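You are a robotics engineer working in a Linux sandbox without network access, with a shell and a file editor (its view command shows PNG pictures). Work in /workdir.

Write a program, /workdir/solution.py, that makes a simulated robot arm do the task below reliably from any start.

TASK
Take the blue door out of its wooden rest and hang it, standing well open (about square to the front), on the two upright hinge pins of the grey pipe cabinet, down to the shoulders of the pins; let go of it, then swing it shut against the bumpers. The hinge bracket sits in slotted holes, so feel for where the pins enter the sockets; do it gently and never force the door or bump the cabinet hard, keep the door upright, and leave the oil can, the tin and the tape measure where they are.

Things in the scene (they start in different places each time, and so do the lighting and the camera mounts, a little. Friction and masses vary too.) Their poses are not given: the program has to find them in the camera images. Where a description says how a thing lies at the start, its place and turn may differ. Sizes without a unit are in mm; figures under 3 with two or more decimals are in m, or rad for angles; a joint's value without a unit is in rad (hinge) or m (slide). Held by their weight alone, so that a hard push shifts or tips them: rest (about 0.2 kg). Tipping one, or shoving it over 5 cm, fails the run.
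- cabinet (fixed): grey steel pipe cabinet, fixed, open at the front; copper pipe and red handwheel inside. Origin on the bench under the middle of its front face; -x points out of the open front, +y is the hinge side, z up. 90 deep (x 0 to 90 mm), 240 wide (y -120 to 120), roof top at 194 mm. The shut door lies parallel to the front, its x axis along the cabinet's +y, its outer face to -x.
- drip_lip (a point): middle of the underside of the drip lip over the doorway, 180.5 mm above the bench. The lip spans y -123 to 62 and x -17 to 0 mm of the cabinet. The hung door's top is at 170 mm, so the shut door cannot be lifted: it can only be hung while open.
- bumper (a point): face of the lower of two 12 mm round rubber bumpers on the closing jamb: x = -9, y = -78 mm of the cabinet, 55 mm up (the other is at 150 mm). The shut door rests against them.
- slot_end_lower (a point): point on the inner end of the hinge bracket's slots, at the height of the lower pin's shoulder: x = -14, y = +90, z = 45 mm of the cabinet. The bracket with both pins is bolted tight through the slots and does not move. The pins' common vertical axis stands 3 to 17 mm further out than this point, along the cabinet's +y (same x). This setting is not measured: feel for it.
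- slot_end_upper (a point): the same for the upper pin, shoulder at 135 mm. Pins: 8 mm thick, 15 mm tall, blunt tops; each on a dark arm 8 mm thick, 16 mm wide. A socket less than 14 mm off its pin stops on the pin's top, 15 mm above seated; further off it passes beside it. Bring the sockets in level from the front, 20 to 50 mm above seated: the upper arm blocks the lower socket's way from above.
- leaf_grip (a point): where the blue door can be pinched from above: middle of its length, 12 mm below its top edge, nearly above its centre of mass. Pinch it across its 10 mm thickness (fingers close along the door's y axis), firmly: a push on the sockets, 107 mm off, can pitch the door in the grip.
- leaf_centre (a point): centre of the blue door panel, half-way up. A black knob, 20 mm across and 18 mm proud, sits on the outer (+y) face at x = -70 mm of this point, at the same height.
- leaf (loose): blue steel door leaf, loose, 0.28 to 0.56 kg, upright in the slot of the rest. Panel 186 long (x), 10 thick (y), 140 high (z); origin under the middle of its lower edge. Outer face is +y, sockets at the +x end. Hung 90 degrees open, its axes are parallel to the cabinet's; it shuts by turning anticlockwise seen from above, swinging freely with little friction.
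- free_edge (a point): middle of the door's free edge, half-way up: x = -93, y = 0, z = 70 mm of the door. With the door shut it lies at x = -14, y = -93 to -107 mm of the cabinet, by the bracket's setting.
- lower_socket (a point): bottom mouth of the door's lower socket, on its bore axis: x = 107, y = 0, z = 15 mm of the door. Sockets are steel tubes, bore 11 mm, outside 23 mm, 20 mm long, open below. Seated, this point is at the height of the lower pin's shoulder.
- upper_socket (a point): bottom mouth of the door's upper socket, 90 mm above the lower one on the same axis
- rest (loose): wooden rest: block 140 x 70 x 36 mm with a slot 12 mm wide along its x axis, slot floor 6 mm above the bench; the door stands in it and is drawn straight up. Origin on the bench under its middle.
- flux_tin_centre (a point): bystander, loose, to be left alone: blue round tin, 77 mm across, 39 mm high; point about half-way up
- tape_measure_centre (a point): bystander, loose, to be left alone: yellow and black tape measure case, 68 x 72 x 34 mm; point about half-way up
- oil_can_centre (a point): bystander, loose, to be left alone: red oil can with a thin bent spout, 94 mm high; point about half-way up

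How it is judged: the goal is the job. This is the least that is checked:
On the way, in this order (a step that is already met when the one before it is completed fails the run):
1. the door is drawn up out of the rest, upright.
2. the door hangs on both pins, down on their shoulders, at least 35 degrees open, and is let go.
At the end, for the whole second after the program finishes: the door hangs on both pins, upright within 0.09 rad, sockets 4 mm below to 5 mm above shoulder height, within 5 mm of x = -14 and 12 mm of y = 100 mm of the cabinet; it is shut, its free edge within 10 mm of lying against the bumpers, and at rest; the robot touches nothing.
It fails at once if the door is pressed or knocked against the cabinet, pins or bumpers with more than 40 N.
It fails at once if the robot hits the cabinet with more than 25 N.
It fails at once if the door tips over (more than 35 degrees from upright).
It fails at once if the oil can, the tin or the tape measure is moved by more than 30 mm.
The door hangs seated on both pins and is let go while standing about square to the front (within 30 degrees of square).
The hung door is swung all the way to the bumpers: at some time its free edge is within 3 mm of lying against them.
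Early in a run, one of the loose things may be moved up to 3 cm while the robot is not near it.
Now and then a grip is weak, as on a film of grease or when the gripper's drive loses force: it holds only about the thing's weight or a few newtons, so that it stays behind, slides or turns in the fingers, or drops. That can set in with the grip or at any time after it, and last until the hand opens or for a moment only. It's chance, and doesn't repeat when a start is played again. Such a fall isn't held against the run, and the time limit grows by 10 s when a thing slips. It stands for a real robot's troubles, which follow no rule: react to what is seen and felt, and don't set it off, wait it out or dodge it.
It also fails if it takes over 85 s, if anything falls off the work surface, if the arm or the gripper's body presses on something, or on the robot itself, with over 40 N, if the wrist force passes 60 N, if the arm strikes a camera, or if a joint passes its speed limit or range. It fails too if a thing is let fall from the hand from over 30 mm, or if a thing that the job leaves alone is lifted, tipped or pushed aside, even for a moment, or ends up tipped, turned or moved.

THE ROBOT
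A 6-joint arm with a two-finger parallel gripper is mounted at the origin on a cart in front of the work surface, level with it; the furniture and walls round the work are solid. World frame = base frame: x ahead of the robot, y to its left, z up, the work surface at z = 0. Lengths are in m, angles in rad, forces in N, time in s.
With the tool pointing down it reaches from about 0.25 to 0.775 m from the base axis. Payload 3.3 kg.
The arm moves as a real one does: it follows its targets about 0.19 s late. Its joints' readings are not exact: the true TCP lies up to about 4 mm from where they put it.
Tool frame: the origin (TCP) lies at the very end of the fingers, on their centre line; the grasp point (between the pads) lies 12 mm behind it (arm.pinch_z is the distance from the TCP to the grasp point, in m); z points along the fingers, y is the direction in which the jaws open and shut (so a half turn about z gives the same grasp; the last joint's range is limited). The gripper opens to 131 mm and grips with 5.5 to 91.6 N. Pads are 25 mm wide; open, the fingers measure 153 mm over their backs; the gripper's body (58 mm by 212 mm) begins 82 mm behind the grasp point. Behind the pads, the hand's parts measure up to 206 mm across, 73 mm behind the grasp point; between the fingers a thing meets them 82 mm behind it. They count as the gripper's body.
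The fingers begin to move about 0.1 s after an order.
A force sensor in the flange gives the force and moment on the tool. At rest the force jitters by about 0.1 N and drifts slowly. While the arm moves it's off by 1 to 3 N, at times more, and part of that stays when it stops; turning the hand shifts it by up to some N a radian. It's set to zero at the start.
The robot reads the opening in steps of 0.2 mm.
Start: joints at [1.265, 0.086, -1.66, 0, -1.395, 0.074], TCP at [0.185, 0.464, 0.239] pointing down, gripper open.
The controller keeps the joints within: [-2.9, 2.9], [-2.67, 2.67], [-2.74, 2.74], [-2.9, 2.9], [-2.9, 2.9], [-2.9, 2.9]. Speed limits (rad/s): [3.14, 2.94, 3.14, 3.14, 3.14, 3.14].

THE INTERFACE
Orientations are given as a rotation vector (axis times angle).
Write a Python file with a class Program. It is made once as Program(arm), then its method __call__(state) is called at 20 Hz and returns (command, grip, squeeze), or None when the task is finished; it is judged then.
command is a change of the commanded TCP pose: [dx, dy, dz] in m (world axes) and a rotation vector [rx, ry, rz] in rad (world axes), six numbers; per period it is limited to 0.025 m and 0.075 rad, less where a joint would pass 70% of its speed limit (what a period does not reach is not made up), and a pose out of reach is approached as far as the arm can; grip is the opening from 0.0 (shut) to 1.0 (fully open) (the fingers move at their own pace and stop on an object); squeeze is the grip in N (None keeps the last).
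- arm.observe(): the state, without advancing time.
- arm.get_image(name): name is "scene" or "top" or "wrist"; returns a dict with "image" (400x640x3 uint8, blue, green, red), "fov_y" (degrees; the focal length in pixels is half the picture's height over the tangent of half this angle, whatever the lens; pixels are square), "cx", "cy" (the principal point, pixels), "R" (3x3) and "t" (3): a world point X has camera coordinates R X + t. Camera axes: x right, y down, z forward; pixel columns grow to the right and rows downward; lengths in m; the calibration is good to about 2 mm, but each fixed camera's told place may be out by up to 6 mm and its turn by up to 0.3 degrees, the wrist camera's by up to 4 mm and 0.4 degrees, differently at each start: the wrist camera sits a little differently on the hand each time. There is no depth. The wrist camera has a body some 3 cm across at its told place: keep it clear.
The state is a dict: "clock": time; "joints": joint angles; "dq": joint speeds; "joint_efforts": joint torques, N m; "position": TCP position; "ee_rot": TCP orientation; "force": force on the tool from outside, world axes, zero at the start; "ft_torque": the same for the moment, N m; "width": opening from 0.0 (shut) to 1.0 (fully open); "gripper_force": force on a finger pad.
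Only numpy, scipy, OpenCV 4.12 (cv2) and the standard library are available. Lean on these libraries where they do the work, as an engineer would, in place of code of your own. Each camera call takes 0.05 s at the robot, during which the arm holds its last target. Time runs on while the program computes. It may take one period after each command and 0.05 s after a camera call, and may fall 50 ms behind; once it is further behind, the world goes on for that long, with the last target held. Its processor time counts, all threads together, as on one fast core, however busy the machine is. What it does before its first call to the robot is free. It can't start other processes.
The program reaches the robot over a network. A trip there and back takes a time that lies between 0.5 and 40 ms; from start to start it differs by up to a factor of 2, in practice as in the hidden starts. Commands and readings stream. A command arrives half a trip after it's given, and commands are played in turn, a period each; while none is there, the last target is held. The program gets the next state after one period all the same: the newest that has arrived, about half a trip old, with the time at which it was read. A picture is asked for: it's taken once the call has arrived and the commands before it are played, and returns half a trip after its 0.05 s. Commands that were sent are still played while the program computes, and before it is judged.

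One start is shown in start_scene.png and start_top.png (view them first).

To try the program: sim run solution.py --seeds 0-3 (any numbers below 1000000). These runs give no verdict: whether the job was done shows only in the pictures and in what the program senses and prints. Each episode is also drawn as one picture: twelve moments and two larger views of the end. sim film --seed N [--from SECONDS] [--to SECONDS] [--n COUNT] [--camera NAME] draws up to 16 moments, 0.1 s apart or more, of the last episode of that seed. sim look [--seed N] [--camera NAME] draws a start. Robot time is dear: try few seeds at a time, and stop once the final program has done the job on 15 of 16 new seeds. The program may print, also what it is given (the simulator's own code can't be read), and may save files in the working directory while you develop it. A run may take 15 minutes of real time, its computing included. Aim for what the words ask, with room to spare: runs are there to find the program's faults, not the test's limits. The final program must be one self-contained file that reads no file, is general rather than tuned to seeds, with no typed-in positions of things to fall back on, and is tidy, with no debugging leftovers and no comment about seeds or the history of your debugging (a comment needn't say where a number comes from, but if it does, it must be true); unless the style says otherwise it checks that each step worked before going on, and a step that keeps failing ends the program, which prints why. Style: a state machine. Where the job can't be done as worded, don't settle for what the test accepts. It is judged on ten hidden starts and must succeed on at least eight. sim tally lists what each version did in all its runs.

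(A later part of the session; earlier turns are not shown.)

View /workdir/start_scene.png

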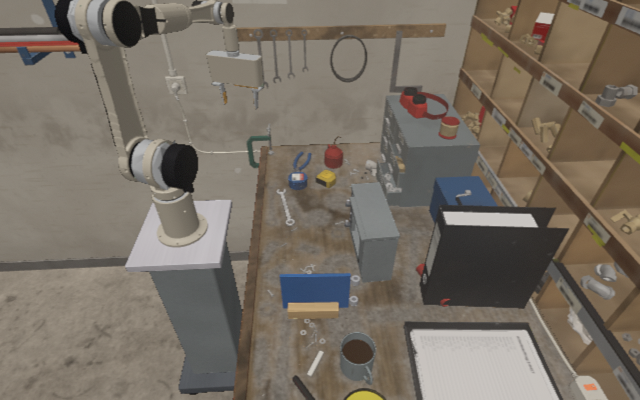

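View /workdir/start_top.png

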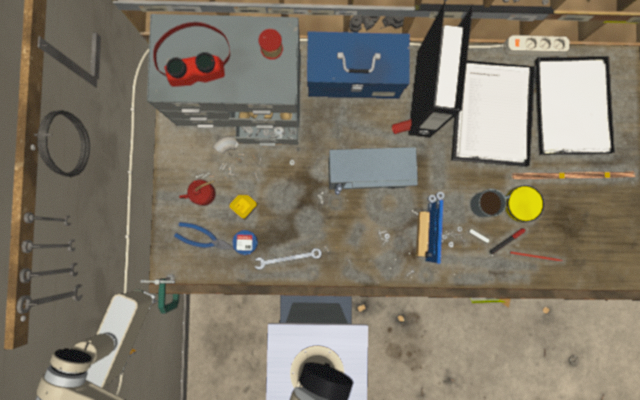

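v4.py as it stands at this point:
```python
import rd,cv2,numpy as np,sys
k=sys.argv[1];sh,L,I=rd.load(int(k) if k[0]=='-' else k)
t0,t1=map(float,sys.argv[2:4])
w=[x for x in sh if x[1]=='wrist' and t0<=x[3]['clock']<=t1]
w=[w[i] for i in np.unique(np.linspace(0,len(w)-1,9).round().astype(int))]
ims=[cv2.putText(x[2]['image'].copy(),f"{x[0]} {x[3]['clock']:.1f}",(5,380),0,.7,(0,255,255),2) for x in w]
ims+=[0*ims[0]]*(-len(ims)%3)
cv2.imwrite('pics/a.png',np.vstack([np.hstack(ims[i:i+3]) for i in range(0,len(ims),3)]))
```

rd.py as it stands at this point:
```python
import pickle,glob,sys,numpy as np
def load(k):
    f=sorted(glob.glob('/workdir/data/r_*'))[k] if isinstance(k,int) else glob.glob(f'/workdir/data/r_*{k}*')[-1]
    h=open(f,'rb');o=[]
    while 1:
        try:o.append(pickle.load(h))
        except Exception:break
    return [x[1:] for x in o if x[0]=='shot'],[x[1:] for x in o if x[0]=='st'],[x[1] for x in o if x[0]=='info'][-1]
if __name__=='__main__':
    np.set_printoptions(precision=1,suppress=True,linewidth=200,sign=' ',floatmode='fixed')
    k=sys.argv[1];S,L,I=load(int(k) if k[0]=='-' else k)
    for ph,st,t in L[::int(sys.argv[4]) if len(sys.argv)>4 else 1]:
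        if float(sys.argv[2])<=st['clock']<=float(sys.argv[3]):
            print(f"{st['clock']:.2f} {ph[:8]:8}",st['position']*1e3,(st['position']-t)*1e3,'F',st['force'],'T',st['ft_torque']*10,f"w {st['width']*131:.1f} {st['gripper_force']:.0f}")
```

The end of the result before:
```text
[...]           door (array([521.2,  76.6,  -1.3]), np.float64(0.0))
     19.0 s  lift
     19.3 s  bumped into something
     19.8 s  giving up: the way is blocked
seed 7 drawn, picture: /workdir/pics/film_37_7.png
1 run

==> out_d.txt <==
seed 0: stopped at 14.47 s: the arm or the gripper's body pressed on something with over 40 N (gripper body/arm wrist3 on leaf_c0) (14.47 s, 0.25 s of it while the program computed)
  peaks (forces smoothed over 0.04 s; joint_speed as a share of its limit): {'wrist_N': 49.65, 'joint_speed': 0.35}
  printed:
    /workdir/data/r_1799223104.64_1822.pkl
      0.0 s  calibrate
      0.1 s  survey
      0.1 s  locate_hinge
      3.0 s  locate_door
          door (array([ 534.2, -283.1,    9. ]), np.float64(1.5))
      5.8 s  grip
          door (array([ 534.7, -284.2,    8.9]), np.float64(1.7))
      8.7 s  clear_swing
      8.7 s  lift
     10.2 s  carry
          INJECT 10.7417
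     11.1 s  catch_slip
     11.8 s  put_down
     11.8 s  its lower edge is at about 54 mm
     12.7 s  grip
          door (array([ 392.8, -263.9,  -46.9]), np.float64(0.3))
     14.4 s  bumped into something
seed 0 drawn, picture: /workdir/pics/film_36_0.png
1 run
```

```bash
cd /workdir; python3 v4.py 1822 10.5 15; cp pics/a.png pics/c.png; python3 v4.py 1820 15 20;python3 rd.py 1822 10.6 14.6 2;python3 rd.py 1820 15 19.8 2; sim film --seed 0 --from 10.6 --to 14.4 --n 8; sim film --seed 7 --from 15 --to 19.8 --n 8
```

View /workdir/pics/c.png

View /workdir/pics/a.png

```text
10.74 carry    [ 516.2 -279.2  126.4] [26.2 -4.7  0.7] F [ 6.0 -6.2 -4.7] T [-1.7 -1.0 -0.6] w 9.6 85
10.84 carry    [ 506.7 -277.5  126.7] [35.8 -6.8  1.1] F [ 7.0 -6.5 -5.1] T [-2.2 -3.2 -0.7] w 10.0 5
10.99 carry    [ 485.6 -273.5  127.3] [34.9 -6.8  1.7] F [ 4.8 -7.2  0.6] T [-4.9 -1.8 -0.9] w 10.3 2
11.09 carry    [ 472.2 -270.9  127.8] [41.6 -8.2  2.2] F [ 7.4 -7.4 -0.6] T [-2.3 -3.4 -0.7] w 10.3 0
11.29 catch_sl [ 440.1 -264.3  127.8] [ 9.5 -1.6  2.2] F [ 3.3 -6.3 -1.5] T [-2.2 -0.2 -0.7] w 10.3 1
11.39 catch_sl [ 434.0 -263.2  128.0] [ 3.4 -0.5  2.4] F [ 5.0 -5.9 -1.0] T [-2.6 -0.9 -0.8] w 10.3 1
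11.49 catch_sl [ 432.7 -263.1  127.5] [ 2.1 -0.4  1.8] F [ 5.3 -5.9  0.4] T [-2.9 -0.7 -1.0] w 10.3 1
11.59 catch_sl [ 432.1 -263.0  126.8] [ 1.5 -0.3  1.2] F [ 5.2 -6.1  3.6] T [-4.3 -0.4 -0.9] w 10.3 2
11.69 catch_sl [ 431.5 -263.0  126.3] [ 0.9 -0.3  0.7] F [ 5.0 -6.9  4.4] T [-5.0 -0.5 -1.0] w 10.3 3
11.79 catch_sl [ 431.3 -262.9  126.2] [ 0.7 -0.2  0.6] F [ 6.2 -7.0  3.3] T [-5.5 -1.9 -1.1] w 10.3 3
12.00 put_down [ 431.0 -262.8  126.2] [ 0.4 -0.1  1.5] F [ 6.7 -7.1  3.3] T [-6.1 -3.0 -1.1] w 10.3 4
12.10 put_down [ 430.9 -262.7  126.1] [ 0.3 -0.0  2.4] F [ 6.1 -7.4  4.7] T [-6.7 -2.5 -1.2] w 10.3 4
12.20 put_down [ 430.8 -262.7  125.8] [ 0.2  0.0  0.6] F [ 4.9 -7.3  6.7] T [-6.6  1.3 -1.2] w 10.3 4
12.30 put_down [ 430.8 -262.7  125.5] [ 0.2  0.0  0.3] F [ 3.9 -6.8  6.8] T [-6.5  1.8 -1.3] w 10.3 4
12.40 put_down [ 430.7 -262.6  125.4] [ 0.1  0.1  0.1] F [ 5.9 -5.5  0.3] T [-1.9 -2.0 -0.7] w 15.5 0
12.50 put_down [ 430.6 -262.5  125.3] [ 0.0  0.2  0.1] F [ 6.3 -5.7 -0.2] T [-2.0 -2.0 -0.6] w 21.2 0
12.60 put_down [ 430.6 -262.5  125.3] [ 0.0  0.2  0.1] F [ 6.3 -4.9 -0.0] T [-1.1 -1.6 -0.6] w 22.0 0
12.70 grip     [ 430.6 -262.5  125.3] [ 0.0  0.2  0.1] F [ 6.4 -5.6 -0.4] T [-1.8 -2.0 -0.7] w 22.0 0
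12.80 grip     [ 430.6 -262.5  125.3] [ 0.0  0.2  0.1] F [ 6.3 -5.4 -0.3] T [-1.8 -1.9 -0.7] w 22.0 0
12.90 grip     [ 430.6 -262.5  125.3] [ 0.0  0.2  0.1] F [ 6.4 -5.3 -0.2] T [-1.7 -2.0 -0.8] w 22.0 0
13.00 grip     [ 430.6 -262.5  125.3] [ 0.5  0.2  0.1] F [ 6.4 -5.5 -0.4] T [-1.8 -2.0 -1.0] w 22.0 0
13.15 grip     [ 430.6 -262.5  125.3] [ 4.0  0.3  0.1] F [ 6.5 -5.6 -0.4] T [-1.6 -2.2 -0.7] w 22.0 0
13.25 grip     [ 430.4 -262.9  125.5] [ 9.7  0.2  0.2] F [ 6.6 -5.8 -0.5] T [-1.9 -2.4 -0.6] w 22.0 0
13.35 grip     [ 427.7 -263.2  125.7] [ 14.0   0.1   0.5] F [ 6.9 -5.9  0.3] T [-1.8 -2.6 -0.7] w 22.0 0
13.45 grip     [ 421.7 -262.9  125.6] [ 15.0   0.6   0.4] F [ 5.9 -4.6  0.8] T [-1.6 -2.1 -0.7] w 22.0 0
13.55 grip     [ 414.4 -262.7  125.7] [ 13.6   1.0   0.4] F [ 6.2 -5.1 -0.6] T [-1.6 -2.4 -0.7] w 22.0 0
13.65 grip     [ 407.8 -262.9  125.9] [ 10.5   0.9   0.6] F [ 5.5 -6.5 -1.2] T [-2.1 -2.1 -0.7] w 22.0 0
13.75 grip     [ 402.5 -263.3  126.0] [ 5.7  0.5  1.5] F [ 6.6 -5.5 -0.2] T [-1.9 -2.3 -0.9] w 22.0 0
13.85 grip     [ 399.0 -263.6  125.9] [ 2.2  0.3  6.9] F [ 5.5 -5.6  0.6] T [-1.6 -1.9 -0.6] w 22.0 0
13.95 grip     [ 397.9 -263.9  124.7] [ 1.1 -0.0 15.2] F [ 4.4 -5.5  0.3] T [-1.5 -1.5 -0.6] w 22.0 0
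14.05 grip     [ 398.2 -264.3  121.8] [ 1.4 -0.4 24.3] F [ 5.6 -5.0  1.1] T [-1.6 -2.1 -0.7] w 22.0 0
14.15 grip     [ 398.3 -264.4  114.0] [ 1.5 -0.5 29.7] F [ 5.8 -4.7  0.6] T [-1.9 -2.1 -0.8] w 22.0 0
14.25 grip     [ 397.6 -264.1  101.8] [ 0.9 -0.2 30.3] F [ 6.7 -5.9  0.0] T [-1.7 -2.2 -0.8] w 22.0 0
14.35 grip     [ 397.0 -263.8   88.3] [  0.2   0.1  27.7] F [ 6.5 -5.3 -0.2] T [-1.6 -2.1 -0.7] w 22.0 0
14.45 grip     [ 396.7 -263.7   75.5] [ 0.0  0.0  0.0] F [ 2.5 -1.7 22.3] T [ 4.4 -4.3 -0.4] w 22.0 0
15.00 feel_for [ 516.8   83.8  126.2] [-1.6  2.8  0.5] F [-0.9 -3.5 -4.4] T [-0.8  0.6 -0.3] w 9.6 85
15.15 feel_for [ 517.5   82.7  126.1] [-2.7  4.6  0.5] F [-0.3 -2.7 -4.1] T [-0.5  0.4 -0.3] w 9.6 85
15.25 feel_for [ 518.4   81.1  126.1] [-3.9  6.6  0.5] F [-0.4 -3.0 -4.3] T [-0.4  0.5 -0.2] w 10.0 5
15.40 feel_for [ 520.9   77.8  126.3] [-3.7  6.9  0.7] F [ -1.1  -1.7 -10.1] T [ 1.7  1.3  0.8] w 10.3 5
15.50 catch_sl [ 522.3   75.1  126.3] [-3.4  6.0  0.7] F [-1.2 -2.1 -0.6] T [ 0.1  1.2 -0.1] w 10.3 1
15.71 catch_sl [ 525.6   70.2  126.4] [-0.1  1.0  0.7] F [-0.8 -2.4  1.3] T [ 1.5  1.7 -0.1] w 10.3 4
15.81 catch_sl [ 525.8   69.6  126.3] [ 0.1  0.5  0.7] F [-1.6 -1.9  1.9] T [ 2.1  2.2 -0.0] w 10.3 4
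15.91 put_down [ 525.8   69.5  126.3] [ 0.2  0.3  1.2] F [-1.6 -1.6  2.3] T [ 2.2  1.8 -0.1] w 10.3 5
16.12 put_down [ 525.8   69.4  126.3] [ 0.2  0.3  2.1] F [-1.7 -1.7  4.4] T [ 1.9  2.3 -0.2] w 10.3 5
16.22 put_down [ 525.8   69.3  126.2] [ 0.2  0.2  0.7] F [-2.1 -2.0  8.6] T [ 1.2  2.8 -0.3] w 10.3 5
16.32 put_down [ 525.9   69.3  126.2] [ 0.2  0.2  0.7] F [-3.2 -1.9  6.9] T [ 1.2  5.5 -0.1] w 10.3 5
16.42 put_down [ 525.8   69.3  126.0] [ 0.2  0.2  0.4] F [-0.6 -2.6  0.4] T [-0.4  0.1 -0.1] w 19.8 0
16.52 put_down [ 525.8   69.3  125.9] [ 0.1  0.2  0.4] F [-0.7 -2.1  0.1] T [ 0.4  0.1 -0.4] w 21.8 0
16.62 put_down [ 525.8   69.3  125.9] [ 0.1  0.2  0.4] F [-0.7 -2.6  0.1] T [-0.2  0.2 -0.3] w 22.0 0
16.72 grip     [ 525.8   69.3  125.9] [ 0.1  0.2  0.4] F [-0.7 -2.5 -0.0] T [-0.4  0.3 -0.3] w 22.0 0
16.82 grip     [ 525.8   69.3  125.9] [ 0.1  0.2  0.4] F [-0.5 -2.4 -0.1] T [-0.3  0.2 -0.2] w 22.0 0
16.92 grip     [ 525.8   69.3  125.9] [ 0.1  0.2  0.4] F [-0.7 -2.5 -0.1] T [-0.3  0.1 -0.1] w 22.0 0
17.07 grip     [ 525.8   69.3  125.9] [ 0.3 -1.8  0.4] F [-0.7 -2.5 -0.1] T [-0.3  0.2 -0.3] w 22.0 0
17.17 grip     [ 525.8   69.3  125.9] [ 0.5 -5.3  0.4] F [-0.6 -2.6  0.0] T [-0.3  0.2 -0.2] w 22.0 0
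17.27 grip     [ 525.8   69.4  125.9] [ 0.6 -7.2  0.4] F [ 0.0 -3.2  0.1] T [-0.7  0.1 -0.2] w 22.0 0
17.37 grip     [ 525.5   71.4  125.9] [ 0.3 -5.2  4.3] F [-0.4 -3.2  0.5] T [-0.7  0.1 -0.3] w 22.0 0
17.47 grip     [ 525.1   73.8  125.6] [-0.1 -2.7 14.0] F [-0.1 -3.7 -0.4] T [-0.6  0.2 -0.4] w 22.0 0
17.57 grip     [ 526.3   75.6  123.4] [ 1.1 -1.0 24.7] F [-0.4 -2.9  0.8] T [-0.4  0.0 -0.2] w 22.0 0
17.67 grip     [ 527.8   76.6  115.7] [  2.6   0.0  29.8] F [ 0.2 -3.1  1.3] T [-0.5 -0.1 -0.3] w 22.0 0
17.77 grip     [ 526.4   76.7  102.9] [  1.2   0.1  27.0] F [ 0.2 -2.2  0.5] T [-0.5  0.2 -0.1] w 22.0 0
17.87 grip     [ 525.3   76.6   89.9] [ 0.1 -0.0 17.9] F [-0.8 -3.2 -1.2] T [-0.7  0.2 -0.3] w 22.0 0
17.97 grip     [ 524.7   76.5   79.9] [-0.5 -0.1  7.9] F [ 0.9 -3.5 -0.1] T [-0.5  0.1 -0.3] w 22.0 0
18.07 grip     [ 524.7   76.5   74.7] [-0.6 -0.0  2.7] F [-0.3 -3.2  0.3] T [-0.6  0.1 -0.1] w 22.0 0
18.17 grip     [ 525.2   76.7   73.4] [-0.0  0.1  1.4] F [-0.5 -3.0  0.0] T [-0.7  0.1 -0.3] w 22.0 0
18.27 grip     [ 525.6   76.8   73.3] [ 0.4  0.2  1.3] F [-0.6 -3.6  0.5] T [-0.7 -0.0 -0.3] w 22.0 0
18.37 grip     [ 525.7   76.8   73.1] [ 0.4  0.2  1.1] F [-0.9 -3.5  0.6] T [-0.7  0.2 -0.4] w 22.0 0
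18.47 grip     [ 525.6   76.8   73.0] [ 0.4  0.2  1.0] F [-0.8 -3.5  0.5] T [-0.7  0.2 -0.2] w 22.0 0
18.57 grip     [ 525.5   76.8   72.8] [ 0.3  0.2  0.8] F [ 0.4 -6.0  2.0] T [-6.8 -1.4  0.0] w 10.0 10
18.67 grip     [ 525.5   76.8   72.7] [ 0.3  0.2  0.7] F [-1.6 -4.2  5.0] T [-1.1  1.8 -0.5] w 10.0 10
18.77 grip     [ 525.5   76.8   72.7] [ 0.3  0.2  0.7] F [-1.7 -4.3  4.8] T [-2.1  1.7 -0.4] w 9.6 85
18.87 grip     [ 525.5   76.8   72.7] [ 0.3  0.2  0.7] F [-1.5 -4.1  4.9] T [-2.1  1.7 -0.5] w 9.6 85
18.97 lift     [ 525.5   76.8   72.7] [ 0.5  0.2  0.7] F [-1.6 -4.6  4.9] T [-2.1  1.7 -0.4] w 9.6 85
19.12 lift     [ 525.5   76.8   72.7] [ 1.9  0.2  0.7] F [-1.8 -4.4  4.8] T [-2.1  1.7 -0.6] w 9.6 85
19.22 lift     [ 525.5   76.8   72.7] [ 4.5  0.2  0.7] F [-1.3 -4.4 15.2] T [-1.9  1.6 -0.4] w 9.6 85
19.32 lift     [ 525.5   76.9   72.7] [-0.0  0.1 -0.0] F [ 0.2 -5.7 25.2] T [-5.9 -1.2 -0.3] w 9.6 85
19.42 lift     [ 525.5   76.9   72.7] [-0.0  0.1 -0.0] F [ 0.5 -5.8 23.8] T [-7.1 -1.1 -0.2] w 9.6 85
19.52 lift     [ 525.5   76.9   72.7] [-0.0  0.1 -0.0] F [ 0.4 -5.8 23.5] T [-7.1 -1.4 -0.3] w 9.6 85
19.62 lift     [ 525.5   77.0   72.7] [-0.0  0.2 -0.0] F [-0.5 -5.9 21.9] T [-7.2  0.7 -0.2] w 9.6 85
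19.72 lift     [ 525.5   77.0   72.7] [ 0.0  0.2  0.0] F [-0.6 -5.9 21.5] T [-7.3  1.0 -0.3] w 9.6 85
picture: /workdir/pics/part_0_0.png
picture: /workdir/pics/part_1_7.png
```

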